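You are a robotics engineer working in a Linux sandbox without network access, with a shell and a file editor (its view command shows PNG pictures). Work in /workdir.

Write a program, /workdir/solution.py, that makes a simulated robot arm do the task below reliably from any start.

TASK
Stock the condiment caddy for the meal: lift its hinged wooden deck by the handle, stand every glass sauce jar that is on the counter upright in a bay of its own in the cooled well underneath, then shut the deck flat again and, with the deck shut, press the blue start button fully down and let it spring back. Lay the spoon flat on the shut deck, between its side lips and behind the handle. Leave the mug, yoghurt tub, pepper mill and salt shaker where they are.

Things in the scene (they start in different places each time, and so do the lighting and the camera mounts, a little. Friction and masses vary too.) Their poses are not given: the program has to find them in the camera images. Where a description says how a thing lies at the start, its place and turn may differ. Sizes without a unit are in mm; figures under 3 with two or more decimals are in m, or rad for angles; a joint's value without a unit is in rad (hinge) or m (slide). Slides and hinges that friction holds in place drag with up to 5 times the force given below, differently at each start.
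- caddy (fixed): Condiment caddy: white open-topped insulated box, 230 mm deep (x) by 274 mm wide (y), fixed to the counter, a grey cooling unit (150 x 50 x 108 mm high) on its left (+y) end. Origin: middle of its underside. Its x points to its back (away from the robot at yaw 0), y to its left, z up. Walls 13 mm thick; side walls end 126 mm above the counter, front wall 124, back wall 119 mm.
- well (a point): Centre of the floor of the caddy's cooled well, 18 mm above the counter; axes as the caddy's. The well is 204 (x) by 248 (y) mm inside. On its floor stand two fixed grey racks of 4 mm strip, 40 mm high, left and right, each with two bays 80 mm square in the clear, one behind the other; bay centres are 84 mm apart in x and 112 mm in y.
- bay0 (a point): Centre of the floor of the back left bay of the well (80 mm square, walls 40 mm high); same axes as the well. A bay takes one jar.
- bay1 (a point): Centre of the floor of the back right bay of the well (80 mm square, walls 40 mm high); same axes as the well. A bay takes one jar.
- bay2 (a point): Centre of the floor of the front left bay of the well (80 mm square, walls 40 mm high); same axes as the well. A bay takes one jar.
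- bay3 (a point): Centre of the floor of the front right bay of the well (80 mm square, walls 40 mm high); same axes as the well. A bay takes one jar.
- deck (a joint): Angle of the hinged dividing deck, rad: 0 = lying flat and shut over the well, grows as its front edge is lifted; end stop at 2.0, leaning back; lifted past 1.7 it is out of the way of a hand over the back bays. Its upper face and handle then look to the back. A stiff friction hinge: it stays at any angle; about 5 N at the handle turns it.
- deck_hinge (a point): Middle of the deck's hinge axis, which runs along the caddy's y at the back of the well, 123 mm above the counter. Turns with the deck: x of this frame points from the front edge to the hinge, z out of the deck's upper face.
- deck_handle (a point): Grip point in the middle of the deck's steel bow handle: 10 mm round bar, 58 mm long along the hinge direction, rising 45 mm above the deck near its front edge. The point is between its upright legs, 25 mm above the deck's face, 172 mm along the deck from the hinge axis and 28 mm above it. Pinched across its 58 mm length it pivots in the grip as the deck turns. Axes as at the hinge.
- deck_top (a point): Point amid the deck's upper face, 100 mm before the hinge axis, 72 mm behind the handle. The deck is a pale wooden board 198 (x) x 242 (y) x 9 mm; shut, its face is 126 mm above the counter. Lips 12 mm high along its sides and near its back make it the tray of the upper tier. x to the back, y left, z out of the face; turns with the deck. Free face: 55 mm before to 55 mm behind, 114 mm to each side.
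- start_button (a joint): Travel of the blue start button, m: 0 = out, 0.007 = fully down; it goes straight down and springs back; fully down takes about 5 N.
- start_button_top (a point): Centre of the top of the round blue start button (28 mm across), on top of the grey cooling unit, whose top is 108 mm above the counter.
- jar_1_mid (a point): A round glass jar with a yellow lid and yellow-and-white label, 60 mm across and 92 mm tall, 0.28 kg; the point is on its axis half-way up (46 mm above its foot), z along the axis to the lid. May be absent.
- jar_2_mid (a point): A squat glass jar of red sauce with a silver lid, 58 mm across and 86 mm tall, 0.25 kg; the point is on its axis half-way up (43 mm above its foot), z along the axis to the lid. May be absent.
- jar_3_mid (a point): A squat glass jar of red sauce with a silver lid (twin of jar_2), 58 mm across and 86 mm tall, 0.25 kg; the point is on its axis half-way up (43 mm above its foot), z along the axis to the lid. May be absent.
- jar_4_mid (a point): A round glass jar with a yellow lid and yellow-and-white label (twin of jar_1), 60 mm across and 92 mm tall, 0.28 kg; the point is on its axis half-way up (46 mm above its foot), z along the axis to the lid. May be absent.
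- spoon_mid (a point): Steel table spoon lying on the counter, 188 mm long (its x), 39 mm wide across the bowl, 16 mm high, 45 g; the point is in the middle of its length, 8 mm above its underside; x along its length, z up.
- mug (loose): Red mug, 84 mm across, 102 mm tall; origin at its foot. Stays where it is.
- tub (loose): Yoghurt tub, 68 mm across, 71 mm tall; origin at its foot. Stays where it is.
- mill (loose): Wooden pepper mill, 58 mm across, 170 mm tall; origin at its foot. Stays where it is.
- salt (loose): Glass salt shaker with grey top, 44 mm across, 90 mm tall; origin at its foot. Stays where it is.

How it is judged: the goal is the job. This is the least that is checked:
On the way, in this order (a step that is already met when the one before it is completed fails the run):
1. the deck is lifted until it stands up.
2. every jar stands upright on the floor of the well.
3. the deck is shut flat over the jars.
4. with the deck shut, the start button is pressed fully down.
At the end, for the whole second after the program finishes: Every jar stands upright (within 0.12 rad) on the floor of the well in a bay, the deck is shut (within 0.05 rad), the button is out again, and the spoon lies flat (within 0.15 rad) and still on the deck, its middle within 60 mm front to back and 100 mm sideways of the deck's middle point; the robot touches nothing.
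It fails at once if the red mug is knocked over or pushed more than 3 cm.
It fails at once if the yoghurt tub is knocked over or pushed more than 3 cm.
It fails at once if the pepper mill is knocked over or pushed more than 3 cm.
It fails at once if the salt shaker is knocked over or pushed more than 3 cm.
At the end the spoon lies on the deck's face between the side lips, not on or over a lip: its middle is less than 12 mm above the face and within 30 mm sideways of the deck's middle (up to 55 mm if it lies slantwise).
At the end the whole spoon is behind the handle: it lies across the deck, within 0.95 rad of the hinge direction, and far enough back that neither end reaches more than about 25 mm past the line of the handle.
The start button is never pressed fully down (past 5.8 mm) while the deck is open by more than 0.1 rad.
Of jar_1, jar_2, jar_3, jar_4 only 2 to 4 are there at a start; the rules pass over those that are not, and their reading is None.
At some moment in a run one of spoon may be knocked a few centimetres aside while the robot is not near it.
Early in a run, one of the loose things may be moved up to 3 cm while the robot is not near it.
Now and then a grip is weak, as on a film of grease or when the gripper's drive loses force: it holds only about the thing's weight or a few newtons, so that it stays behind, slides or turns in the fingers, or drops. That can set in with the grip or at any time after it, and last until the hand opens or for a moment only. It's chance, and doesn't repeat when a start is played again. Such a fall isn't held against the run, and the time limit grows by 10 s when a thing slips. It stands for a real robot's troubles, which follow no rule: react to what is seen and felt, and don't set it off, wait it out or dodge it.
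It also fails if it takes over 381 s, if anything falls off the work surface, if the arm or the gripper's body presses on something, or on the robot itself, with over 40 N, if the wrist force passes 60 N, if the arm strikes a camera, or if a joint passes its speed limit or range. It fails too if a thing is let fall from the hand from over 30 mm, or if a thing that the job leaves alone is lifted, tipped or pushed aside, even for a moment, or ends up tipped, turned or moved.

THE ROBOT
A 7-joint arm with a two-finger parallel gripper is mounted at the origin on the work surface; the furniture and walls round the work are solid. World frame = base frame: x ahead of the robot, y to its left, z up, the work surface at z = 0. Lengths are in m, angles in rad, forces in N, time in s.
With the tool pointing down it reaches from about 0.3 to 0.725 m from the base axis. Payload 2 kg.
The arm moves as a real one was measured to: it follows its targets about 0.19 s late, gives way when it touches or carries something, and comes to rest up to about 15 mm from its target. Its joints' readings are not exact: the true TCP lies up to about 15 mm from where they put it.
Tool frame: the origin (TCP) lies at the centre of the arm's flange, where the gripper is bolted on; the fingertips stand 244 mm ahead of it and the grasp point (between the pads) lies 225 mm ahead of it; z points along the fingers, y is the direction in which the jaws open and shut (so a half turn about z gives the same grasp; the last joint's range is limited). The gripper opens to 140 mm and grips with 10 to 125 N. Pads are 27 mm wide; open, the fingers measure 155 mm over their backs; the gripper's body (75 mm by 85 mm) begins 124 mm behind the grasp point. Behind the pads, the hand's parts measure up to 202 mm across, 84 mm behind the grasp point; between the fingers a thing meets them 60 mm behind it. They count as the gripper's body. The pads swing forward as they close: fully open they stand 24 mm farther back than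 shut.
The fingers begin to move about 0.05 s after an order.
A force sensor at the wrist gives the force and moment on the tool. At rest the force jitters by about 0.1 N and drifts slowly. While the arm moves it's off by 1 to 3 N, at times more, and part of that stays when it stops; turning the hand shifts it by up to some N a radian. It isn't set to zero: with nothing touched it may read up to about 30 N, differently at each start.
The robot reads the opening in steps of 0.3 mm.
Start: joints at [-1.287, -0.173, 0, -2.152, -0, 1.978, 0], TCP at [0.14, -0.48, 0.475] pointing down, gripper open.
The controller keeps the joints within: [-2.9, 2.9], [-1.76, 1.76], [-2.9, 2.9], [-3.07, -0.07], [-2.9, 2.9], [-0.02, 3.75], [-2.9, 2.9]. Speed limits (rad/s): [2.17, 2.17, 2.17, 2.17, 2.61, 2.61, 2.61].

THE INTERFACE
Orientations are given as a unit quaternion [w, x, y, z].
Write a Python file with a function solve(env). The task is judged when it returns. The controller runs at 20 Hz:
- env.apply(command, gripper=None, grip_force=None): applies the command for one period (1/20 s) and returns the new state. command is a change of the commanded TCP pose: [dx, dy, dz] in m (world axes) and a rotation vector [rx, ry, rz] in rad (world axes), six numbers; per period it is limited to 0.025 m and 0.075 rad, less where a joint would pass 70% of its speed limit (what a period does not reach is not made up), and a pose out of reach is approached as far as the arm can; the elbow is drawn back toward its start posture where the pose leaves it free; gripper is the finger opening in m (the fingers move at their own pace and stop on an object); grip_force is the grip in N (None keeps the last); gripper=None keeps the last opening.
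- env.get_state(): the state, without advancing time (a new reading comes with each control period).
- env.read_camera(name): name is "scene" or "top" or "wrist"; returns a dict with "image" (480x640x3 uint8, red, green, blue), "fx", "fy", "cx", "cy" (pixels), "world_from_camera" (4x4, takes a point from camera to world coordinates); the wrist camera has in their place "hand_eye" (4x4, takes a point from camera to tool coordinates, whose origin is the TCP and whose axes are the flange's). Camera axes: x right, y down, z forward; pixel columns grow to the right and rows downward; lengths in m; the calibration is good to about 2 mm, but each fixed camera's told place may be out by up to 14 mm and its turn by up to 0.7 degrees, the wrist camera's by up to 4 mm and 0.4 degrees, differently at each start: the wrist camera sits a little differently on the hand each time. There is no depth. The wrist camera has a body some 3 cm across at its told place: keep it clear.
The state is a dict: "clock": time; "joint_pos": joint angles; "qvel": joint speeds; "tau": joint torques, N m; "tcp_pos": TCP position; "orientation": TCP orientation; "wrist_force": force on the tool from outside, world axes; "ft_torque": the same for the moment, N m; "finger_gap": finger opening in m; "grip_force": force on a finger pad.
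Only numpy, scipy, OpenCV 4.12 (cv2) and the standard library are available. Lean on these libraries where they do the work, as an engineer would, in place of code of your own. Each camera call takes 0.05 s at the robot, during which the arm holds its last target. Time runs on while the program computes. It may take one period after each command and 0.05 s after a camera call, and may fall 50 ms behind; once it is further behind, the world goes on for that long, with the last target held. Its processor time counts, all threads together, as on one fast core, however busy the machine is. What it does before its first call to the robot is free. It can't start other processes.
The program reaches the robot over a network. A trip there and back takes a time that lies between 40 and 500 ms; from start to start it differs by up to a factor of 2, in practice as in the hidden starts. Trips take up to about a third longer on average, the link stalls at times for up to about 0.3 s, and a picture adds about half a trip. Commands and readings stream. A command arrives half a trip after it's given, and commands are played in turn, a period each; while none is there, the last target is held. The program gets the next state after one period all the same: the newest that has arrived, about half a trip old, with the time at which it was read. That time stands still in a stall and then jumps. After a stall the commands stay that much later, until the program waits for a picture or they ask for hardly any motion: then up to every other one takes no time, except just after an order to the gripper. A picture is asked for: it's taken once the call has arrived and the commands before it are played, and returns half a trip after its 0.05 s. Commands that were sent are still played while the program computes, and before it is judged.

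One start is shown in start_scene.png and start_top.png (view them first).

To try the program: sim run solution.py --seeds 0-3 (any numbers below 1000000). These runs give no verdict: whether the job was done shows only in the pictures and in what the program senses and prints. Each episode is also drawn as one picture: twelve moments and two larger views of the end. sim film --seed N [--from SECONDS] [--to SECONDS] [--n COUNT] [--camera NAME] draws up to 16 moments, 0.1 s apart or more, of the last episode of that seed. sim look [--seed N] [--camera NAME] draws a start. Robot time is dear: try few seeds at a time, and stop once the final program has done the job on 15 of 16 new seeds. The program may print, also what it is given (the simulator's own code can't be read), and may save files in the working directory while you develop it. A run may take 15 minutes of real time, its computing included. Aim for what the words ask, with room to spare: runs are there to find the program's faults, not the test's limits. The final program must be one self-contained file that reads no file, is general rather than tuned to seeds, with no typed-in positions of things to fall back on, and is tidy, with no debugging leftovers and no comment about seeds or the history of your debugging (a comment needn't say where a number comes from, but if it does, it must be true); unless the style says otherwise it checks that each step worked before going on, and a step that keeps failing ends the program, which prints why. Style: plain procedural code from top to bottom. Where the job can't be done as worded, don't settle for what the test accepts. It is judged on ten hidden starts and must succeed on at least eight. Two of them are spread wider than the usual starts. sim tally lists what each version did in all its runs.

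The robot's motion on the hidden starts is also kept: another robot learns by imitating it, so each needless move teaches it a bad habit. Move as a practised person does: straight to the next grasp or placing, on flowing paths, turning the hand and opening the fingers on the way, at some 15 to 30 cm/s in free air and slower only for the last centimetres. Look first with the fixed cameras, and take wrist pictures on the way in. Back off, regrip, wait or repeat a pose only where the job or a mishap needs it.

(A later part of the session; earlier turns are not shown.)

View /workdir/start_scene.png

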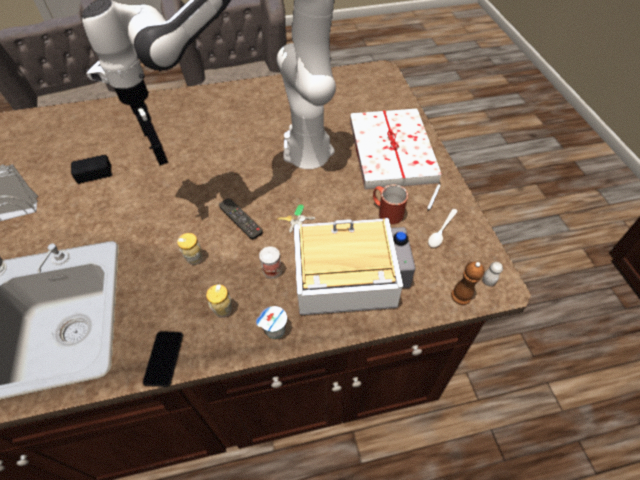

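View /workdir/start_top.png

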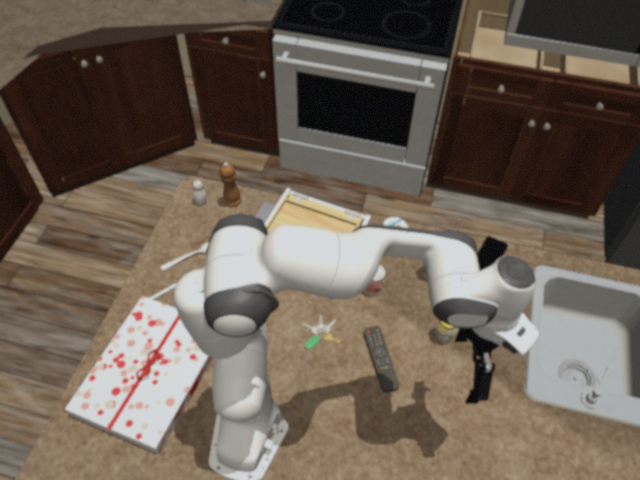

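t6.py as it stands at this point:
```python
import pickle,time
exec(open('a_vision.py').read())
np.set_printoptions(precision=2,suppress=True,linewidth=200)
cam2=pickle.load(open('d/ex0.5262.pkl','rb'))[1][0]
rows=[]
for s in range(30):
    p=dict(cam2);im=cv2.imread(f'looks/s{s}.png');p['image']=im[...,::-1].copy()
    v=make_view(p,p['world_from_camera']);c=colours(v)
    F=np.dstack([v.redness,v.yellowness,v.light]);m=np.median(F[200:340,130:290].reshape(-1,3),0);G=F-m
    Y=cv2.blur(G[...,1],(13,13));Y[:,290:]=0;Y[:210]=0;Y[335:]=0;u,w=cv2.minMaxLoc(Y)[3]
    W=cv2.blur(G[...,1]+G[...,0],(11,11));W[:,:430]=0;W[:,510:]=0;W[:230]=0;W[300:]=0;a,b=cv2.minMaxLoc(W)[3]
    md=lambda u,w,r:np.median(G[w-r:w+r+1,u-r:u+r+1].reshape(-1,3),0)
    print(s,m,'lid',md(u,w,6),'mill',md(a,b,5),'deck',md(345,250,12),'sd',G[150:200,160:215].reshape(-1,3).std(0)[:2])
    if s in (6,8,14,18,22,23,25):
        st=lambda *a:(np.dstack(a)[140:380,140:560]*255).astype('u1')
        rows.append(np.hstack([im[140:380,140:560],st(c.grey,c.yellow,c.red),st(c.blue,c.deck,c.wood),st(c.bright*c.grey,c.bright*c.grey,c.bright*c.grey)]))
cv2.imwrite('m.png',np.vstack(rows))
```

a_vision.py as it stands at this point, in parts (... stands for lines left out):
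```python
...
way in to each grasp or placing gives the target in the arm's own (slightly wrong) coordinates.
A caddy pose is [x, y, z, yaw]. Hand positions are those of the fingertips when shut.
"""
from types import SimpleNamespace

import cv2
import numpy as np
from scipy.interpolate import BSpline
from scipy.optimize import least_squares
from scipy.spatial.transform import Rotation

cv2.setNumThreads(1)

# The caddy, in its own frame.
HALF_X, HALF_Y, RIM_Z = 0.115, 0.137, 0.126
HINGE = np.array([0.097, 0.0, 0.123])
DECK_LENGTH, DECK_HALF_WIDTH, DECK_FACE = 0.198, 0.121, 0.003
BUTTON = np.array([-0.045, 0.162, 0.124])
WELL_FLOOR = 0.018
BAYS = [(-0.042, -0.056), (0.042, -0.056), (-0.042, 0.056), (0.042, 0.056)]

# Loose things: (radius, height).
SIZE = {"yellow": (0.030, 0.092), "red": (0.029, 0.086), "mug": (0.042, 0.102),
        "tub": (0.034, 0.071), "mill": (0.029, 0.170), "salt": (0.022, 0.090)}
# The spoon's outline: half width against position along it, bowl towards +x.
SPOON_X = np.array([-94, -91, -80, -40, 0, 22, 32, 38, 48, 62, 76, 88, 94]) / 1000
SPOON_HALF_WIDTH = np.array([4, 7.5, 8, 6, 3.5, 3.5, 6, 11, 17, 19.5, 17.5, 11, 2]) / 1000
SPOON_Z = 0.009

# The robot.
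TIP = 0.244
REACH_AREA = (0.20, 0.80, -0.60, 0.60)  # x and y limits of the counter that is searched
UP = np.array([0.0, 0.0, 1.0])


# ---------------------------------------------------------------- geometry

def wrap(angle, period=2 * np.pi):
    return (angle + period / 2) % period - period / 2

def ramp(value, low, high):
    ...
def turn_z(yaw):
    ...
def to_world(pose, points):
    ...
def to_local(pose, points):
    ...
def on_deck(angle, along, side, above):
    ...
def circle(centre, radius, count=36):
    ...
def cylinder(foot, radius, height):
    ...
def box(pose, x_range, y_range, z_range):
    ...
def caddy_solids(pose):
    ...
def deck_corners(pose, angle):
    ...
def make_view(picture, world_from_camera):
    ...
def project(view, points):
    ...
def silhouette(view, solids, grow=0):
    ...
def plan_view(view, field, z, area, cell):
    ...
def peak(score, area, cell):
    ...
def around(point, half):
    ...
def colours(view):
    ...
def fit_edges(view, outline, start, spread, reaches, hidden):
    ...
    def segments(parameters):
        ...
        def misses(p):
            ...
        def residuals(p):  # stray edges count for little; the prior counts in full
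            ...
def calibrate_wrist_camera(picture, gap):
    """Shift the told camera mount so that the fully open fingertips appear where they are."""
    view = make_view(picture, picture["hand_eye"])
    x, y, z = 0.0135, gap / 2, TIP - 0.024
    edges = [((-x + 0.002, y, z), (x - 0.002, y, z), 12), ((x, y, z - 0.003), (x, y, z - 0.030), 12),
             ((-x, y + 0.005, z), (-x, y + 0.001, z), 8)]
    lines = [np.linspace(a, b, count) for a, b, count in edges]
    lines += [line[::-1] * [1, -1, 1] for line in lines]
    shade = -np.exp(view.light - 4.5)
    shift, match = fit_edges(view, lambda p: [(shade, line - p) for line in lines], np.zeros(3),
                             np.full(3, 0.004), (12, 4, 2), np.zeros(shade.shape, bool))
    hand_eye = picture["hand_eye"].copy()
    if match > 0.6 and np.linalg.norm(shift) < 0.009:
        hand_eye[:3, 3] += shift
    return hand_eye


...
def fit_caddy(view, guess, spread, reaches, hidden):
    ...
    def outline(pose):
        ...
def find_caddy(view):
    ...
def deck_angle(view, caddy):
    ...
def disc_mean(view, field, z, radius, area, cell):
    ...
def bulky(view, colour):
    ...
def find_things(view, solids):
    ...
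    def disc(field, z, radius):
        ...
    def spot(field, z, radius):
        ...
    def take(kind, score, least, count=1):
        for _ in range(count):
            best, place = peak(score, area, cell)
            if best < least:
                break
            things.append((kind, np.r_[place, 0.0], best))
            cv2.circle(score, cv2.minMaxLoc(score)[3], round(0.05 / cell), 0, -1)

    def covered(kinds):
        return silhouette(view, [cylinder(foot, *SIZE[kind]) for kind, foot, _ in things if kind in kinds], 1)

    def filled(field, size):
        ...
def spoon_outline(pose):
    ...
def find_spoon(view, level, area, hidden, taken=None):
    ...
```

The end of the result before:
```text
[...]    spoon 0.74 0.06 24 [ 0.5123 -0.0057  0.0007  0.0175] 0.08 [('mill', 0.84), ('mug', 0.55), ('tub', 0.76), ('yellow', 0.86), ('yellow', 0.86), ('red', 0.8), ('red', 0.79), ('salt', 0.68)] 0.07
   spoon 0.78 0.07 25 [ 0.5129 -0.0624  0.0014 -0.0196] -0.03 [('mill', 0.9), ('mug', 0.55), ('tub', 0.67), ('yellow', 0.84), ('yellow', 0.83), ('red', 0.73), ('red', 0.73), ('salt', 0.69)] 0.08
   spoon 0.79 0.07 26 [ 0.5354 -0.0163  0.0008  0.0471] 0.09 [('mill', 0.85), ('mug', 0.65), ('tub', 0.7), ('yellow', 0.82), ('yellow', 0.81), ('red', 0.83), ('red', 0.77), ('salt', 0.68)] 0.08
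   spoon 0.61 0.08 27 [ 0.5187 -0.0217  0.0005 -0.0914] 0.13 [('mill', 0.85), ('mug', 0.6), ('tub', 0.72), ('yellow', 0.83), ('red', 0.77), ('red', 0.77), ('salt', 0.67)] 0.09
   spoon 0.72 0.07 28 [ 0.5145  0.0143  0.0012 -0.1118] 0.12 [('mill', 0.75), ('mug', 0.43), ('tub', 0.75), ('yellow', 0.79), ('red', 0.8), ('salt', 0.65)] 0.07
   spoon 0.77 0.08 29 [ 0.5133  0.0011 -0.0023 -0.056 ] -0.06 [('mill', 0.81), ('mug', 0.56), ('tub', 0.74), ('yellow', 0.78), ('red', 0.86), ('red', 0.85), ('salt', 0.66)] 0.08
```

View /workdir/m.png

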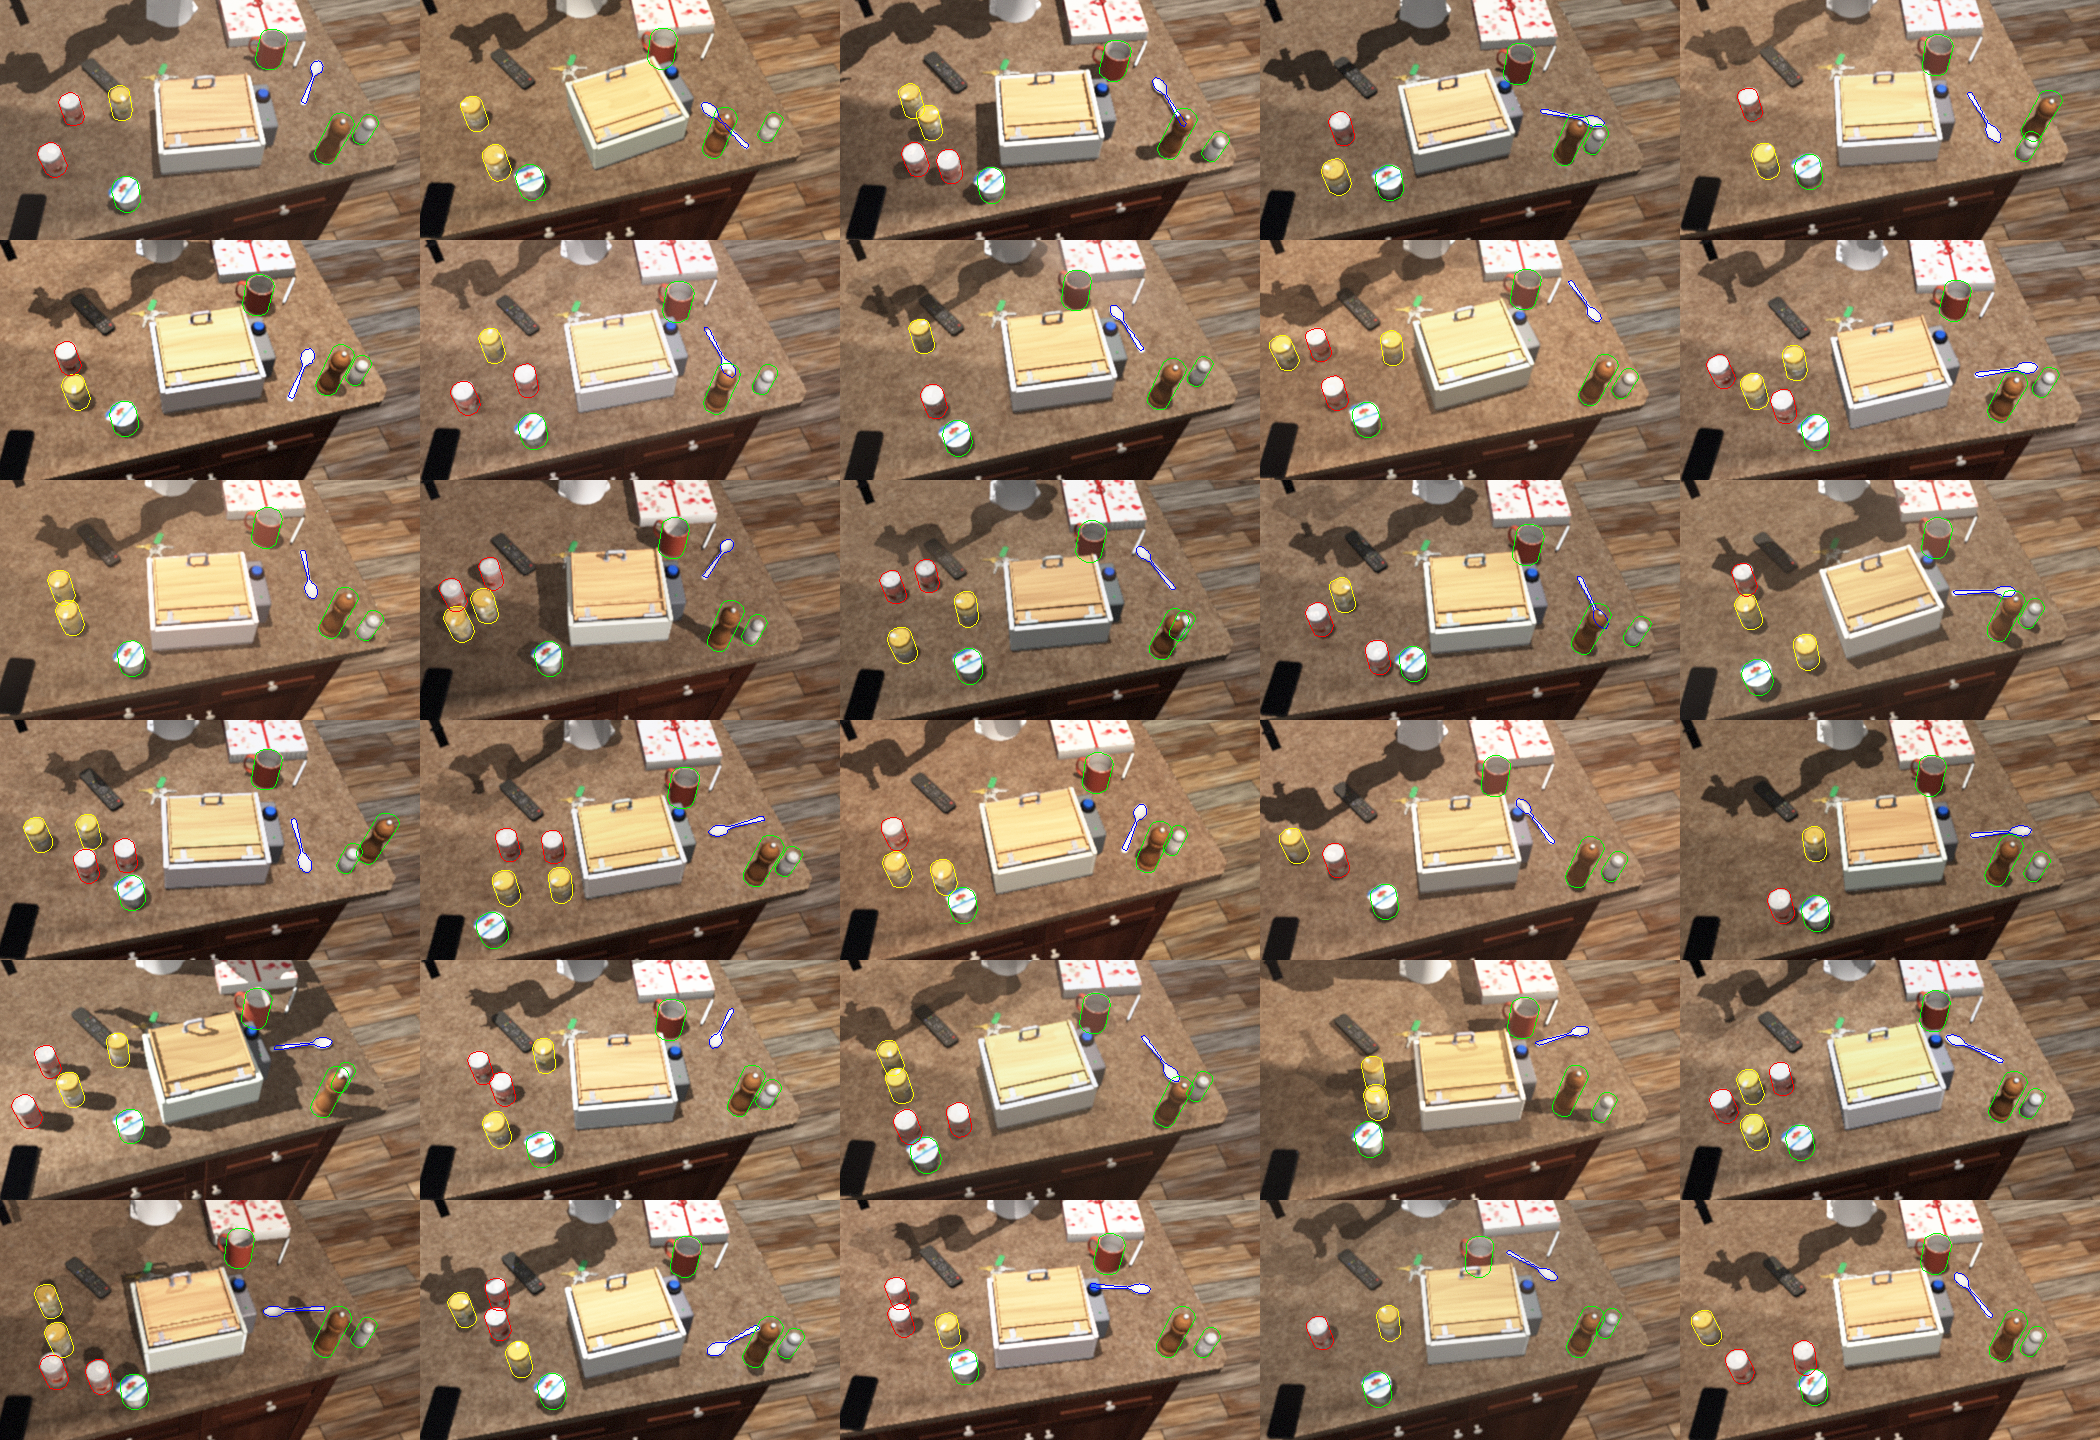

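```bash
cd /workdir; python3 - <<'E'
s=open('a_vision.py').read()
s=s.replace("lines = [np.linspace(a, b, count) for a, b, count in edges]","lines = [np.linspace(b, a, count) for a, b, count in edges]")
s=s.replace("things.append((kind, np.r_[place, 0.0], best))","things.append((kind, np.r_[place, 0.0]))").replace("for kind, foot, _ in things","for kind, foot in things")
s=s.replace("from scipy.interpolate import BSpline\n","from scipy.ndimage import convolve1d\n")
s+='''

def lid_edge_field(view, kind):
    return view.yellowness - view.redness + 0.3 * view.light if kind == "yellow" else view.whiteness + 0.5 * view.light


def fit_lid(view, kind, top, spread, reaches, hidden):
    """Refine the middle of a jar's lid; returns it and how well it matches."""
    field = lid_edge_field(view, kind)
    return fit_edges(view, lambda p: [(field, circle(p, LID_RADIUS[kind], 48))], top, spread, reaches, hidden)


def find_lid(view, kind, foot, hidden):
    """The foot of the upright jar that a wrist picture shows near the expected place, or None."""
    colour, cell, area = colours(view), 0.002, around(foot, 0.09)
    lid = colour.yellow if kind == "yellow" else colour.grey
    z, radius = foot[2] + SIZE[kind][1], LID_RADIUS[kind]
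    inside = disc_mean(view, lid, z, radius, area, cell)
    rim = (disc_mean(view, lid, z, radius * 1.3, area, cell) * 1.69 - inside) / 0.69
    steps = (np.arange(len(inside)) * cell - 0.09).astype(np.float32)
    score, place = peak(inside - 0.6 * rim - 6 * np.clip(np.hypot(*np.meshgrid(steps, steps)) - 0.015, 0, 1), area, cell)
    if score < 0.2:
        return None
    top, match = fit_lid(view, kind, np.r_[place, z], np.array([0.005, 0.005, 0.0005]), (6, 3), hidden)
    print('   lid', kind, round(score, 2), round(match, 2), (top - foot) * 1000)
    return np.r_[top[:2], foot[2]] if match > 0.4 else None


def dark(view):
    """Mask of the black fingers in a wrist picture."""
    return cv2.dilate(np.uint8(view.light < 3.5), np.ones((5, 5), np.uint8)).astype(bool)
'''
s=s.replace("# The spoon's outline","LID_RADIUS = {\"yellow\": 0.029, \"red\": 0.028}\n# The spoon's outline")
s=s.replace('''TIP = 0.244
''','''TIP = 0.244
PERIOD = 0.05
FAST, BRISK, SLOW = 0.28, 0.16, 0.05  # m/s
''')
open('a_vision.py','w').write(s)
E
cat > b_motion.py <<'E'


# ---------------------------------------------------------------- moving the arm
# A hand pose is [x, y, z, yaw, roll, pitch]. Roll and pitch lean the hand from pointing straight down
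# and turn with the yaw, so that a held thing stays level when only the yaw changes.

def hand_pose(point, yaw, roll=0.0, pitch=0.0):
    return np.r_[point, yaw, roll, pitch]


def hand_rotation(pose):
    return Rotation.from_euler("ZYX", np.asarray(pose)[..., [3, 5, 4]] + (0, 0, np.pi))


def raised(pose, height):
    return pose + (0, 0, height, 0, 0, 0)


def at_height(pose, z):
    return raised(pose, z - pose[2])


def stretch(point, rotation):
    """Distance from the shoulder to the wrist; the straight arm spans 0.719."""
    axis = rotation.apply(UP)
    flange = point - TIP * axis
    out = flange * (1, 1, 0)
    out = out - axis * np.sum(out * axis, axis=-1, keepdims=True)
    wrist = flange - 0.107 * axis - 0.088 * out / np.linalg.norm(out, axis=-1, keepdims=True)
    return np.linalg.norm(wrist - 0.333 * UP, axis=-1)


def within_reach(point, rotation):
    """The rotation, leant outwards as far as is needed to keep the elbow bent."""
    excess = np.clip(stretch(point, rotation) - 0.685, 0, None)[..., None]
    return Rotation.from_rotvec(np.cross(point, UP) / np.linalg.norm(point[..., :2], axis=-1, keepdims=True)
                                * excess / 0.33) * rotation


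def sensed(state):
    """The fingertip position and the hand rotation that the joints' readings give."""
    rotation = Rotation.from_quat(np.roll(state["orientation"], -1))
    return state["tcp_pos"] + rotation.apply(TIP * UP), rotation


def sensed_pose(arm):
    point, rotation = sensed(arm.state)
    yaw, pitch, roll = rotation.as_euler("ZYX")
    return hand_pose(point, arm.pose[3] + wrap(yaw - arm.pose[3]), wrap(roll - np.pi), pitch)


def start_arm(env):
    state = env.get_state()
    arm = SimpleNamespace(env=env, state=state, pose=np.zeros(6), trim=np.zeros(6), trail=[], lag=0.42, waits=[],
                          sent_point=np.array(state["tcp_pos"]), sent_rotation=sensed(state)[1], hand_eye=None,
                          gap=None, grip=None)
    arm.pose = sensed_pose(arm)
    return arm


def set_fingers(arm, gap, grip=None):
    """Order an opening; it goes out with the next command."""
    arm.gap, arm.grip = gap, grip


def update_trim(arm, axes):
    """Learn the offset between target and hand that friction and load cause, along the chosen axes."""
    point, rotation = sensed(arm.state)
    times, points, quats, trims = (np.array(column) for column in zip(*arm.trail))
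    ages = arm.lag + np.arange(-0.1, 0.35, 0.01)
    index = np.interp(arm.state["clock"] - ages, times, np.arange(len(times)))
    low = np.floor(index).astype(int)
    high, part = np.minimum(low + 1, len(times) - 1), (index - low)[:, None]
    errors = np.hstack([points - point, (Rotation.from_quat(quats) * rotation.inv()).as_rotvec()])
    errors = errors[low] * (1 - part) + errors[high] * part
    # The lag varies, so the hand is compared with the nearest part of its recent path.
    k = np.argmin(((errors * (1, 1, 1, 0.2, 0.2, 0.2)) ** 2).sum(axis=1) + (0.04 * (ages - arm.lag)) ** 2)
    limit = np.array([0.04, 0.04, 0.04, 0.2, 0.2, 0.2])
    arm.trim = np.clip(arm.trim + 0.15 * np.array(axes) * (trims[low[k]] + errors[k] - arm.trim), -limit, limit)


FREE, LEVEL, UPRIGHT, FIXED = (1, 1, 1, 1, 1, 1), (1, 1, 0, 1, 1, 1), (0, 0, 0, 1, 1, 1), (0, 0, 0, 0, 0, 0)


def step(arm, pose, trim=FREE):
    """Command a hand pose for one period."""
    point, rotation = pose[:3], within_reach(pose[:3], hand_rotation(pose))
    clock = arm.state["clock"]
    arm.trail = arm.trail[-24:] + [(max(clock, arm.trail[-1][0] + 0.01) if arm.trail else clock,
                                    point, rotation.as_quat(), arm.trim)]
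    target = Rotation.from_rotvec(arm.trim[3:]) * rotation
    shift = point + arm.trim[:3] - target.apply(TIP * UP) - arm.sent_point
    turn = (target * arm.sent_rotation.inv()).as_rotvec()
    share = 1 / max(1, np.linalg.norm(shift) / 0.024, np.linalg.norm(turn) / 0.072)
    arm.state = arm.env.apply(np.r_[shift, turn] * share, arm.gap, arm.grip)
    arm.sent_point = arm.sent_point + shift * share
    arm.sent_rotation = Rotation.from_rotvec(turn * share) * arm.sent_rotation
    arm.pose, arm.gap, arm.grip = pose, None, None
    if arm.state["clock"] > clock:
        update_trim(arm, trim)


def plan_path(start, legs):
    """One pose per period along legs of (pose, speed), with the corners, start and stop rounded off."""
    poses, times = [start[None]], [np.zeros(1)]
    for goal, speed in legs:
        line = np.linspace(poses[-1][-1], goal, 21)
        reach = stretch(line[:, :3], within_reach(line[:, :3], hand_rotation(line)))
        change = np.diff(line, axis=0)
        times.append(np.maximum.reduce([np.linalg.norm(change[:, :3], axis=1) / speed,
                                        abs(change[:, 3]) / 1.15, np.linalg.norm(change[:, 4:], axis=1) / 0.7,
                                        abs(np.diff(2 * np.arccos(np.minimum(reach / 0.719, 1)))) / 1.1]) + 1e-6)
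        poses.append(line[1:])
    poses, times = np.vstack(poses), np.cumsum(np.concatenate(times))
    window = np.hanning(13)[1:-1]
    clock = np.arange(-4, np.ceil(times[-1] / PERIOD) + 6) * PERIOD
    path = np.stack([np.interp(clock, times, column) for column in poses.T], axis=1)
    return convolve1d(path, window / window.sum(), axis=0, mode="nearest")


def move(arm, legs, trim=FREE, stop=None):
    """Flow through the legs. Returns False if stop() cut the move short."""
    path = plan_path(arm.pose, legs)
    for pose in path:
        before = arm.pose
        step(arm, pose, trim)
        if stop and stop():
            change = arm.pose - before
            for share in (0.7, 0.4, 0.15):
                step(arm, arm.pose + change * share, trim)
            return False
    return True


def hold(arm, seconds, trim=FREE, until=None):
    """Keep the pose until a condition is met or the time is up. Returns whether it was met."""
    for _ in range(round(seconds / PERIOD)):
        if until and until():
            return True
        step(arm, arm.pose, trim)
    return bool(until and until())


def miss(arm):
    """Where the hand is, less where it should be."""
    return sensed(arm.state)[0] - arm.pose[:3]


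def take_picture(arm, name):
    before = arm.state["clock"]
    picture = arm.env.read_camera(name)
    arm.state = arm.env.get_state()
    # A picture takes a trip and a half plus 0.05 s; a command shows in the readings a trip plus 0.22 s later.
    arm.waits.append(arm.state["clock"] - before)
    if len(arm.waits) > 1:
        arm.lag = float(np.clip((np.median(arm.waits[1:]) - 0.05) / 1.5, 0.04, 0.5)) + 0.22
    arm.trail = [(arm.state["clock"] - 0.1, *arm.trail[-1][1:])] if arm.trail else []
    return picture


def scene_view(arm):
    picture = take_picture(arm, "scene")
    return make_view(picture, picture["world_from_camera"])


def wrist_view(arm):
    """A wrist picture, taken as the hand comes to rest."""
    hold(arm, 0.15)
    picture = take_picture(arm, "wrist")
    flange = np.eye(4)
    flange[:3, :3], flange[:3, 3] = sensed(arm.state)[1].as_matrix(), arm.state["tcp_pos"]
    return make_view(picture, flange @ arm.hand_eye)


def close_fingers(arm, grip, trim=UPRIGHT):
    """Shut the fingers on whatever is between them and return the opening."""
    set_fingers(arm, 0.0, grip)
    hold(arm, 1.2, trim, lambda: arm.state["grip_force"] > 0.4 * grip or arm.state["finger_gap"] < 0.001)
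    return arm.state["finger_gap"]


# ---------------------------------------------------------------- room for the hand

def hand_points(gap):
    """Points on the outside of the hand, in tool axes from the fingertips."""
    depth = np.linspace(0, 0.17, 18)
    width = np.interp(depth, (0, 0.045, 0.079, 0.145, 0.17),
                      (gap / 2 + 0.008, gap / 2 + 0.013, gap / 2 + 0.033, 0.064 + gap * 0.15, 0.06))
    thickness = np.interp(depth, (0.06, 0.08), (0.014, 0.019))
    points = [(x * t, y * w, -d) for d, w, t in zip(depth, width, thickness) for x in (-1, 0, 1) for y in (-1, 1)]
    points += [(x, y, -d) for d in (0.143, 0.17, 0.2, 0.23) for x in (-0.038, 0.038) for y in (-0.043, 0, 0.043)]
    points += [(-0.082, y, -0.205) for y in (-0.022, 0.01)]  # camera
    points += [(0.081, 0.04, -0.255), (0.04, 0.081, -0.255)]  # bracket on the last link
    return np.array(points)


def clearance(poses, gap, caddy, deck, things):
    """For each hand pose, its least distance from the caddy, the deck and the things."""
    points = poses[:, None, :3] + hand_points(gap) @ hand_rotation(poses).as_matrix().transpose(0, 2, 1)

    def from_box(local, centre, half):
        outside = np.abs(local - centre) - half
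        return np.linalg.norm(np.maximum(outside, 0), axis=-1) + np.minimum(outside.max(axis=-1), 0)

    local = to_local(caddy, points)
    c, s = np.cos(deck), np.sin(deck)
    board = (local - HINGE) @ np.array([[-c, 0, s], [0, 1, 0], [s, 0, c]])
    distances = [from_box(local, (0, 0, 0), (HALF_X, HALF_Y, RIM_Z)),
                 from_box(local, (0, HALF_Y, 0), (0.075, 0.050, 0.108)),
                 from_box(local, BUTTON, (0.014, 0.014, 0)),
                 from_box(board, (DECK_LENGTH / 2, 0, 0.005), (DECK_LENGTH / 2, DECK_HALF_WIDTH, 0.011))]
    for kind, foot in things:
        radius, height = SIZE[kind]
        side = np.linalg.norm(points[..., :2] - foot[:2], axis=-1) - radius - (0.004 if kind in LID_RADIUS else 0.008)
        above = points[..., 2] - foot[2] - height
        distances.append(np.hypot(np.maximum(side, 0), np.maximum(above, 0)) + np.minimum(np.maximum(side, above), 0))
    return np.min(distances, axis=(0, 2))
E
cat > c_task.py <<'E'


# ---------------------------------------------------------------- the job

OPEN_ANGLE = 1.80
HANDLE_GAP, JAR_GAP, SPOON_GAP = 0.088, 0.082, 0.032
JAR_HOLD = 0.050  # fingertips above the foot of a held jar
TRAVEL_Z = 0.175  # fingertips of the empty hand over the caddy and the jars
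CARRY_Z = RIM_Z + 0.025 + JAR_HOLD


def survey(arm, job):
    """Update the deck's angle and the things on the counter from a scene picture."""
    view = scene_view(arm)
    point, rotation = sensed(arm.state)
    job.deck = deck_angle(view, job.seen_caddy)
    shift = job.caddy[:3] - job.seen_caddy[:3]
    hand = point - shift + rotation.apply(np.vstack([hand_points(0.09), circle(-0.45 * UP, 0.1)]))
    solids = caddy_solids(job.seen_caddy) + [deck_corners(job.seen_caddy, job.deck), hand]
    job.things = [(kind, foot + shift) for kind, foot in find_things(view, solids)]
    print(round(arm.state['clock'], 1), 'survey deck', round(job.deck, 2), [(k, (f * 1000).round()) for k, f in job.things])
    return view, solids


def look_at_caddy(job, view, hidden, reaches, spread):
    pose, match = fit_caddy(view, job.caddy, np.array(spread), reaches, hidden)
    print('   caddy', round(match, 2), (pose - job.caddy) * 1000)
    if match > 0.45:
        job.caddy = pose
    return match > 0.45


def handle_pose(caddy, angle, above=0.028):
    """The hand pose that pinches the handle at a given deck angle."""
    return hand_pose(to_world(caddy, on_deck(angle, 0.172, 0, above)) - 0.020 * UP, caddy[3])


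def swing_deck(arm, caddy, start, goal, above):
    """Turn the pinched deck towards an angle. Returns the angle that the handle reached."""
    radius, offset = np.hypot(0.172, above), np.arctan2(above, 0.172)
    direction, rest_force, rest_trim = np.sign(goal - start), np.array(arm.state["wrist_force"]), arm.trim.copy()

    def handle_angle():
        point, rotation = sensed(arm.state)
        x, _, z = to_local(caddy, point - rotation.apply(0.020 * UP)) - HINGE
        return np.arctan2(z, -x) - offset

    # The arm is springy, so its target has to run ahead of the deck by as much as the hinge drags.
    targets, rate, late = [start], 0.0, round(arm.lag / PERIOD)
    for _ in range(200):
        angle = handle_angle()
        expected = angle + targets[-1] - targets[max(0, len(targets) - 1 - late)]
        force = np.linalg.norm(arm.state["wrist_force"] - rest_force)
        if arm.state["finger_gap"] < 0.045 or force > 45 or direction * (goal - angle) < 0.03:
            break
        rate = min(rate + 0.12, 0.95, max(3.5 * direction * (goal - expected), 0))
        lead = direction * (targets[-1] - expected)
        targets.append(targets[-1] + direction * rate * PERIOD * (lead < 0.6))
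        on_arc = np.clip(expected, min(targets[-1], start), max(targets[-1], start))
        tangent = turn_z(caddy[3]) @ (np.sin(on_arc + offset), 0, np.cos(on_arc + offset))
        pose = handle_pose(caddy, on_arc, above)
        pose[:3] += tangent * radius * (targets[-1] - on_arc)
        step(arm, pose, UPRIGHT)
    print(round(arm.state['clock'], 1), 'swing', round(angle, 3), 'lead', round(targets[-1] - angle, 3), 'force', round(force, 1), 'gap', arm.state['finger_gap'], arm.trim)
    return angle, rest_trim


def relax(arm, trim):
    """Take the strain out of the arm by bringing its target back to where the hand is."""
    start, goal = arm.pose, np.r_[sensed(arm.state)[0], arm.pose[3:]]
    strained = arm.trim
    for share in (0.15, 0.4, 0.7, 0.9, 1.0):
        arm.trim = strained + (trim - strained) * share
        step(arm, start + (goal - start) * share, FIXED)


def turn_deck(arm, job, goal, via):
    """Take the deck by its handle, turn it to an angle and let go. Leaves the fingers round the handle."""
    above = 0.028 if job.deck < 0.8 else 0.032
    set_fingers(arm, HANDLE_GAP)
    hover = raised(handle_pose(job.caddy, job.deck, above), 0.085)
    if job.deck < 0.3:
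        move(arm, via + [(hover, FAST)])
        view = wrist_view(arm)
        if not look_at_caddy(job, view, dark(view), (30, 8, 3), (0.02, 0.02, 0.01, 0.05)):
            raise RuntimeError("the wrist camera does not find the caddy")
        via = []
    else:
        via = via + [(hover, FAST)]
    grasp = handle_pose(job.caddy, job.deck, above)
    move(arm, via + [(raised(grasp, 0.05), BRISK), (raised(grasp, 0.012), 0.1), (grasp, SLOW)])
    hold(arm, 0.8, until=lambda: np.linalg.norm(miss(arm)) < 0.004)
    gap = close_fingers(arm, 50)
    print(round(arm.state['clock'], 1), 'handle', gap, miss(arm) * 1000)
    angle, trim = swing_deck(arm, job.caddy, job.deck, goal, above)
    relax(arm, trim)
    set_fingers(arm, HANDLE_GAP)
    step(arm, arm.pose, FIXED)
    survey(arm, job)
    job.deck = angle


def jar_grasp(job, foot):
    """The roomiest hand pose for a jar that needs little turning, and its cost."""
    others = [(kind, place) for kind, place in job.things if np.linalg.norm(place[:2] - foot[:2]) > 0.04]
    turns = np.linspace(-1.6, 1.6, 33)
    poses = np.array([hand_pose(foot + JAR_HOLD * UP, job.caddy[3] + turn) for turn in turns])
    room = np.min([clearance(raised(poses, lift), JAR_GAP, job.caddy, job.deck, others) for lift in (0, 0.04)], axis=0)
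    cost = 0.003 * abs(turns) + np.maximum(0.016 - room, 0)
    return poses[np.argmin(cost)], cost.min()


def past_deck(job, start, goal, z):
    """A waypoint, if one is needed, that keeps a level move clear of the standing deck's corner."""
    (x0, y0, _), (x1, y1, _) = sorted([to_local(job.caddy, start[:3]), to_local(job.caddy, goal[:3])], key=lambda p: abs(p[1]))
    side = np.sign(y1) * min(abs(y1), HALF_Y + 0.07)
    if abs(y0) >= abs(side) or np.interp(abs(side), (abs(y0), abs(y1)), (x0, x1)) < 0.05:
        return []
    return [(hand_pose(at_height(hand_pose(to_world(job.caddy, (0.045, side, 0)), 0), z)[:3], job.caddy[3]), FAST)]


def load_jar(arm, job, kind, foot, bay, via):
    grasp, _ = jar_grasp(job, foot)
    set_fingers(arm, JAR_GAP)
    move(arm, via + [(at_height(grasp, TRAVEL_Z), FAST)])
    view = wrist_view(arm)
    foot = find_lid(view, kind, foot, dark(view))
    if foot is None:
        raise RuntimeError("no lid")
    grasp[:2] = foot[:2]
    move(arm, [(raised(grasp, 0.075), 0.2), (raised(grasp, 0.012), BRISK), (grasp, 0.08)])
    hold(arm, 0.8, until=lambda: np.linalg.norm(miss(arm) * (1, 1, 0.5)) < 0.004)
    gap = close_fingers(arm, 45)
    print(round(arm.state['clock'], 1), 'jar', gap, miss(arm) * 1000)

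    def dropped():
        return arm.state["finger_gap"] < 0.045

    over = hand_pose(to_world(job.caddy, (*bay, CARRY_Z)), job.caddy[3])
    if not move(arm, [(at_height(grasp, over[2]), 0.24)] + past_deck(job, grasp, over, over[2]) + [(over, FAST)], stop=dropped):
        raise RuntimeError("dropped")
    view = wrist_view(arm)
    point, rotation = sensed(arm.state)
    expected = point + rotation.apply((JAR_HOLD - SIZE[kind][1]) * UP)
    top, match = fit_lid(view, kind, expected, np.array([0.005, 0.003, 0.01]), (14, 5, 3), dark(view))
    print('   in hand', round(match, 2), (top - expected) * 1000)
    jar = cylinder(top - SIZE[kind][1] * UP, *SIZE[kind])
    look_at_caddy(job, view, dark(view) | silhouette(view, [jar], 3), (10, 3), (0.005, 0.005, 0.003, 0.015))
    place = hand_pose(to_world(job.caddy, (*bay, WELL_FLOOR + JAR_HOLD)), job.caddy[3])
    move(arm, [(raised(place, 0.07), 0.18), (raised(place, 0.012), 0.11), (raised(place, -0.004), SLOW)], LEVEL)
    hold(arm, arm.lag - 0.15, LEVEL)
    print(round(arm.state['clock'], 1), 'placed', miss(arm) * 1000, arm.trim * 1000)
    set_fingers(arm, 0.078)
    step(arm, arm.pose, FIXED)
    survey(arm, job)


def press_button(arm, job):
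    top = hand_pose(to_world(job.caddy, BUTTON), job.caddy[3])
    hover = raised(top, 0.075)
    move(arm, [(at_height(arm.pose, hover[2]), FAST), (hover, FAST)])
    view = wrist_view(arm)
    look_at_caddy(job, view, dark(view), (10, 3), (0.005, 0.005, 0.003, 0.015))
    top = hand_pose(to_world(job.caddy, BUTTON), job.caddy[3])
    set_fingers(arm, 0.0, 20)
    rest = arm.state["wrist_force"][2]
    move(arm, [(raised(top, 0.012), 0.12), (raised(top, -0.05), SLOW)], LEVEL, stop=lambda: arm.state["wrist_force"][2] - rest > 7)
    hold(arm, 1.0, FIXED, lambda: arm.state["wrist_force"][2] - rest > 12)
    print(round(arm.state['clock'], 1), 'button', (sensed(arm.state)[0] - top[:3]) * 1000, arm.state["wrist_force"][2] - rest)


def spoon_grasp(job, spoon):
    """The hand pose for the spoon that has room and is nearest to upright and to its balance point."""
    yaw = np.arctan2(spoon[1], spoon[0])
    yaw += wrap(spoon[3] - yaw, np.pi)
    along, roll, pitch = (grid.ravel() for grid in np.meshgrid(
        np.arange(-0.04, 0.021, 0.01), np.arange(-0.3, 0.31, 0.075), np.arange(-0.36, 0.37, 0.12)))
    lift = abs(np.sin(roll)) * 0.008 + abs(np.sin(pitch)) * 0.0135
    points = to_world(spoon, np.stack([along, 0 * along, lift], axis=1))
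    poses = np.column_stack([points, 0 * along + yaw, roll, pitch])
    room = clearance(poses, SPOON_GAP, job.caddy, 0.0, job.things)
    cost = (np.maximum(0.015 - room, 0) + 0.02 * abs(roll) + 0.015 * abs(pitch) + 0.08 * abs(along - 0.005)
            + np.maximum(stretch(points, hand_rotation(poses)) - 0.68, 0))
    k = np.argmin(cost)
    print('   spoon grasp', along[k], roll[k], pitch[k], 'room', room[k])
    return poses[k]


def backed_off(pose, distance):
    return np.r_[pose[:3] - hand_rotation(pose).apply(distance * UP), pose[3:]]


def lay_spoon(arm, job, spoon):
    grasp = spoon_grasp(job, spoon)
    set_fingers(arm, 0.07)
    hover = backed_off(grasp, 0.2)
    move(arm, [(at_height(arm.pose, 0.2), 0.2), (hover, FAST)])
    view = wrist_view(arm)
    seen, score = find_spoon(view, spoon[2], around(spoon, 0.08), dark(view))
    print('   spoon', score, (seen - spoon) * 1000)
    spoon = seen
    grasp = spoon_grasp(job, spoon)
    set_fingers(arm, SPOON_GAP)
    move(arm, [(backed_off(grasp, 0.13), 0.2), (backed_off(grasp, 0.05), BRISK), (backed_off(grasp, 0.012), 0.1),
               (raised(grasp, -0.004), SLOW)], LEVEL)
    hold(arm, arm.lag - 0.1, LEVEL)
    print(round(arm.state['clock'], 1), 'at spoon', miss(arm) * 1000, arm.trim * 1000)
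    gap = close_fingers(arm, 40)
    print('   gap', gap)
    held = sensed_pose(arm)
    turn = wrap(job.caddy[3] + np.pi / 2 - spoon[3], np.pi)
    turn += np.pi * np.round((job.caddy[3] - grasp[3] - turn) / np.pi * 0.9)
    point = to_world(job.caddy, (0.003, 0, RIM_Z)) + turn_z(turn) @ (grasp[:3] - spoon[:3])
    place = hand_pose(point, grasp[3] + turn, *grasp[4:])
    move(arm, [(backed_off(grasp, 0.2), 0.24), (at_height(place, 0.205), FAST)])
    view = wrist_view(arm)
    move(arm, [(raised(place, 0.012), 0.12), (raised(place, -0.004), SLOW)], LEVEL)
    hold(arm, arm.lag - 0.1, LEVEL)
    print(round(arm.state['clock'], 1), 'laid', miss(arm) * 1000, arm.trim * 1000, arm.state['finger_gap'])
    set_fingers(arm, 0.04)
    hold(arm, 0.2, FIXED)
    move(arm, [(raised(place, 0.12), FAST)])
    survey(arm, job)


def do_job(arm):
    view = scene_view(arm)
    caddy = find_caddy(view)
    if caddy is None:
        raise RuntimeError("the caddy is not in the scene picture")
    picture = take_picture(arm, "wrist")
    arm.hand_eye = calibrate_wrist_camera(picture, arm.state["finger_gap"])
    print(caddy, 'hand eye', (arm.hand_eye - picture['hand_eye'])[:3, 3] * 1000, deck_angle(view, caddy))
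    job = SimpleNamespace(seen_caddy=caddy, caddy=caddy.copy(), deck=0.0, things=[])
    turn_deck(arm, job, OPEN_ANGLE, [])
    opened, open_caddy = job.deck, job.caddy
    count = sum(kind in LID_RADIUS for kind, _ in job.things)
    clear = raised(arm.pose, 0.07)
    via = [(clear, BRISK), (hand_pose(to_world(job.caddy, (0.08, -0.2, clear[2] - 0.02)), job.caddy[3]), FAST)]
    for bay in BAYS[:count][::-1]:
        job.deck = opened
        jars = [(kind, foot) for kind, foot in job.things if kind in LID_RADIUS]
        kind, foot = min(jars, key=lambda jar: jar_grasp(job, jar[1])[1])
        load_jar(arm, job, kind, foot, bay, via if via else
                 [(at_height(arm.pose, TRAVEL_Z), 0.22)] + past_deck(job, arm.pose, foot, TRAVEL_Z))
        via = None
    job.deck, job.caddy = opened, open_caddy
    turn_deck(arm, job, -0.03, [(at_height(arm.pose, clear[2] + 0.01), FAST)])
    view, solids = survey(arm, job)
    press_button(arm, job)
    shift = job.caddy[:3] - job.seen_caddy[:3]
    hidden = silhouette(view, solids + [cylinder(foot - shift, *SIZE[kind]) for kind, foot in job.things], 1)
    spoon, score = find_spoon(view, 0, REACH_AREA, hidden, silhouette(view, [b[::2] for b in caddy_solids(job.seen_caddy)]))
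    spoon[:3] += shift
    print('spoon', spoon, score)
    lay_spoon(arm, job, spoon)


def solve(env):
    try:
        do_job(start_arm(env))
    except RuntimeError as reason:
        print("Stopped:", reason)
E
cat > z_log.py <<'E'


_solve = solve
def solve(env):
    import pickle, time, traceback
    np.set_printoptions(precision=3, suppress=True, linewidth=200)
    log, pics = [], []
    def apply(c, g=None, f=None):
        s = env.apply(c, g, f); log.append((np.array(c), g, s, A[0].pose.copy(), A[0].trim.copy())); return s
    def read_camera(n):
        s0 = env.get_state(); c = env.read_camera(n); pics.append(dict(c, s0=s0, s=env.get_state(), i=len(log), name=n)); return c
    global start_arm
    A = []; sa = start_arm
    def start_arm(e):
        A.append(sa(e)); return A[0]
    try:
        _solve(SimpleNamespace(apply=apply, read_camera=read_camera, get_state=env.get_state))
    except Exception:
        print(traceback.format_exc())
    name = f'/workdir/d/r{time.time() % 1e5:.2f}.pkl'
    pickle.dump((log, pics, A[0].hand_eye), open(name, 'wb')); print(name, 'lag', A[0].lag)
E
cat a_vision.py b_motion.py c_task.py z_log.py > dev.py; sim run dev.py --seeds 1
```

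```text
seed 1: stopped at 52.98 s: the force at the wrist passed 60 N (52.98 s, 0.88 s of it while the program computed)
  peaks (forces smoothed over 0.04 s; joint_speed as a share of its limit): {'wrist_N': 60.03, 'joint_speed': 0.57}
  printed:
    [ 0.54   0.018 -0.001  0.137] hand eye [-0.961 -3.449  0.931] -0.01999999999999988
       caddy 0.88 [  3.922 -11.389   2.965  -2.791]
    5.7 handle 0.055616 [-0.626  6.403  0.049]
    8.4 swing 1.777 lead 0.097 force 2.4 gap 0.055299999999999995 [ 0.002 -0.002 -0.001 -0.02  -0.012 -0.012]
    9.1 survey deck 1.74 [('mill', array([693., 226.,   3.])), ('tub', array([ 693., -284.,    3.])), ('yellow', array([ 621., -362.,    3.])), ('yellow', array([ 450., -410.,    3.])), ('salt', array([684., 391.,   3.]))]
       lid yellow 0.75 0.42 [-14.05   -2.707  91.534]
    14.2 jar 0.055299999999999995 [2.098 2.635 0.901]
       in hand 0.78 [ -3.952  -0.527 -12.563]
       caddy 0.74 [ -2.432  -2.174  -5.634 -13.733]
    19.1 placed [-0.951  0.112 11.291] [  3.641  -3.124   6.135 -18.133 -16.349  -9.529]
    19.5 survey deck 1.73 [('mill', array([690., 223.,  -3.])), ('mug', array([336., 190.,  -3.])), ('tub', array([ 690., -287.,   -3.])), ('yellow', array([ 447., -413.,   -3.])), ('salt', array([681., 388.,  -3.]))]
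       lid yellow 0.76 0.44 [-14.852   1.009  91.535]
    24.5 jar 0.054984 [0.529 1.061 1.76 ]
       in hand 0.35 [-5.086 -0.607 -3.146]
       caddy 0.74 [-1.323 -0.457  3.111  3.323]
    29.4 placed [-1.141  4.69   9.212] [  3.89   -2.37    7.861 -12.806 -17.6    -5.458]
    29.9 survey deck 1.73 [('mill', array([689., 223.,   0.])), ('mug', array([332., 184.,   0.])), ('tub', array([ 689., -287.,    0.])), ('salt', array([680., 388.,   0.]))]
    33.8 handle 0.054352 [6.332 4.948 1.564]
    41.8 swing 0.015 lead -0.462 force 45.2 gap 0.054667999999999994 [ 0.007 -0.003  0.001 -0.002  0.034  0.009]
    42.5 survey deck -0.05 [('mill', array([690., 229.,   3.])), ('mug', array([336., 187.,   3.])), ('tub', array([ 693., -284.,    3.])), ('salt', array([684., 391.,   3.]))]
    43.0 survey deck -0.05 [('mill', array([690., 229.,   3.])), ('mug', array([336., 187.,   3.])), ('tub', array([ 693., -284.,    3.])), ('salt', array([684., 391.,   3.]))]
       caddy 0.97 [-1.704  2.607  4.01  -9.048]
    46.7 button [-1.784  0.807 -3.735] 14.958866053562616
    spoon [0.224 0.212 0.007 2.285] 0.346159964799881
       spoon grasp 6.938893903907228e-18 5.551115123125783e-17 0.0 room 0.024338107798568948
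       spoon 0.24508193135261536 [   5.699   26.007    0.026 2110.666]
       spoon grasp 6.938893903907228e-18 -0.07499999999999996 0.0 room 0.020305358312572092
seed 1 drawn, picture: /workdir/pics/film_5_1.png
1 run
```

View /workdir/pics/film_5_1.png

```bash
cd /workdir; ls -la d; sim tally
```

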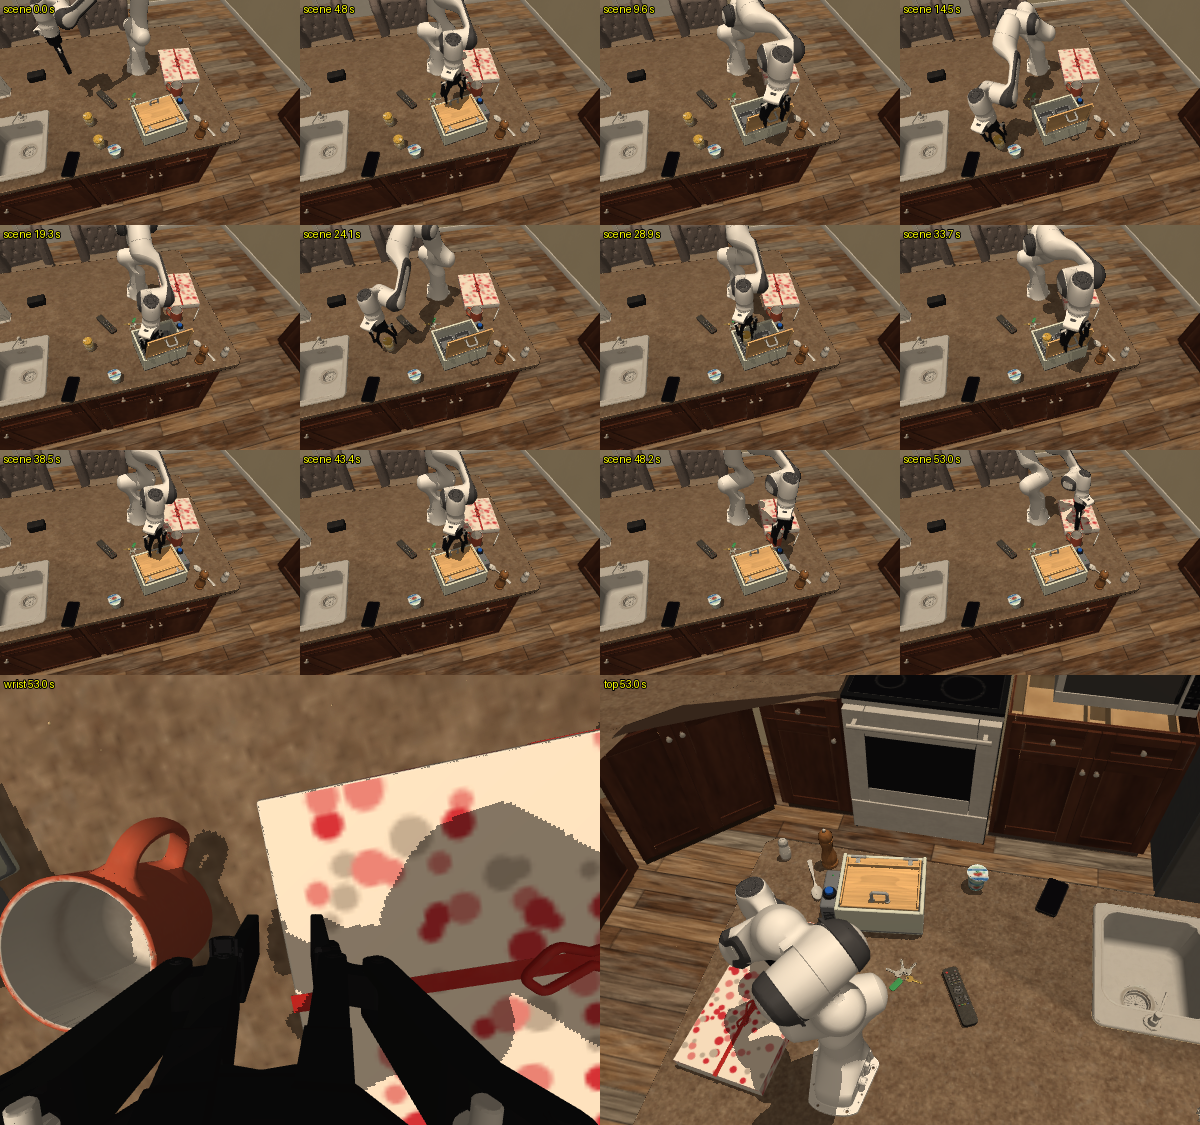

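```text
total 29308
drwxr-xr-x 2 agent agent     4096 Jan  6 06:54 .
drwxr-xr-x 5 agent agent     4096 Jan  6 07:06 ..
-rw-r--r-- 1 agent agent 12228409 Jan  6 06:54 ex0.5262.pkl
-rw-r--r-- 1 agent agent 12234666 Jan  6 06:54 ex0.5456.pkl
-rw-r--r-- 1 agent agent  2766969 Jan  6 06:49 st1799218178.405.pkl
-rw-r--r-- 1 agent agent  2766969 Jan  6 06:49 st1799218178.498.pkl
version 1, dump.py: 2 runs, on seeds 0-1; peak wrist force 0 N, highest fall 0 mm, largest shift of a thing to be left alone 0 mm
version 2, ex1.py: 2 runs, on seeds 1-2; peak wrist force 13 N, highest fall 0 mm, largest shift of a thing to be left alone 0 mm
version 3, dev.py: 1 runs, on seeds 1; peak wrist force 60 N, highest fall 0 mm, largest shift of a thing to be left alone 0 mm
The program as it stands hasn't run.
```

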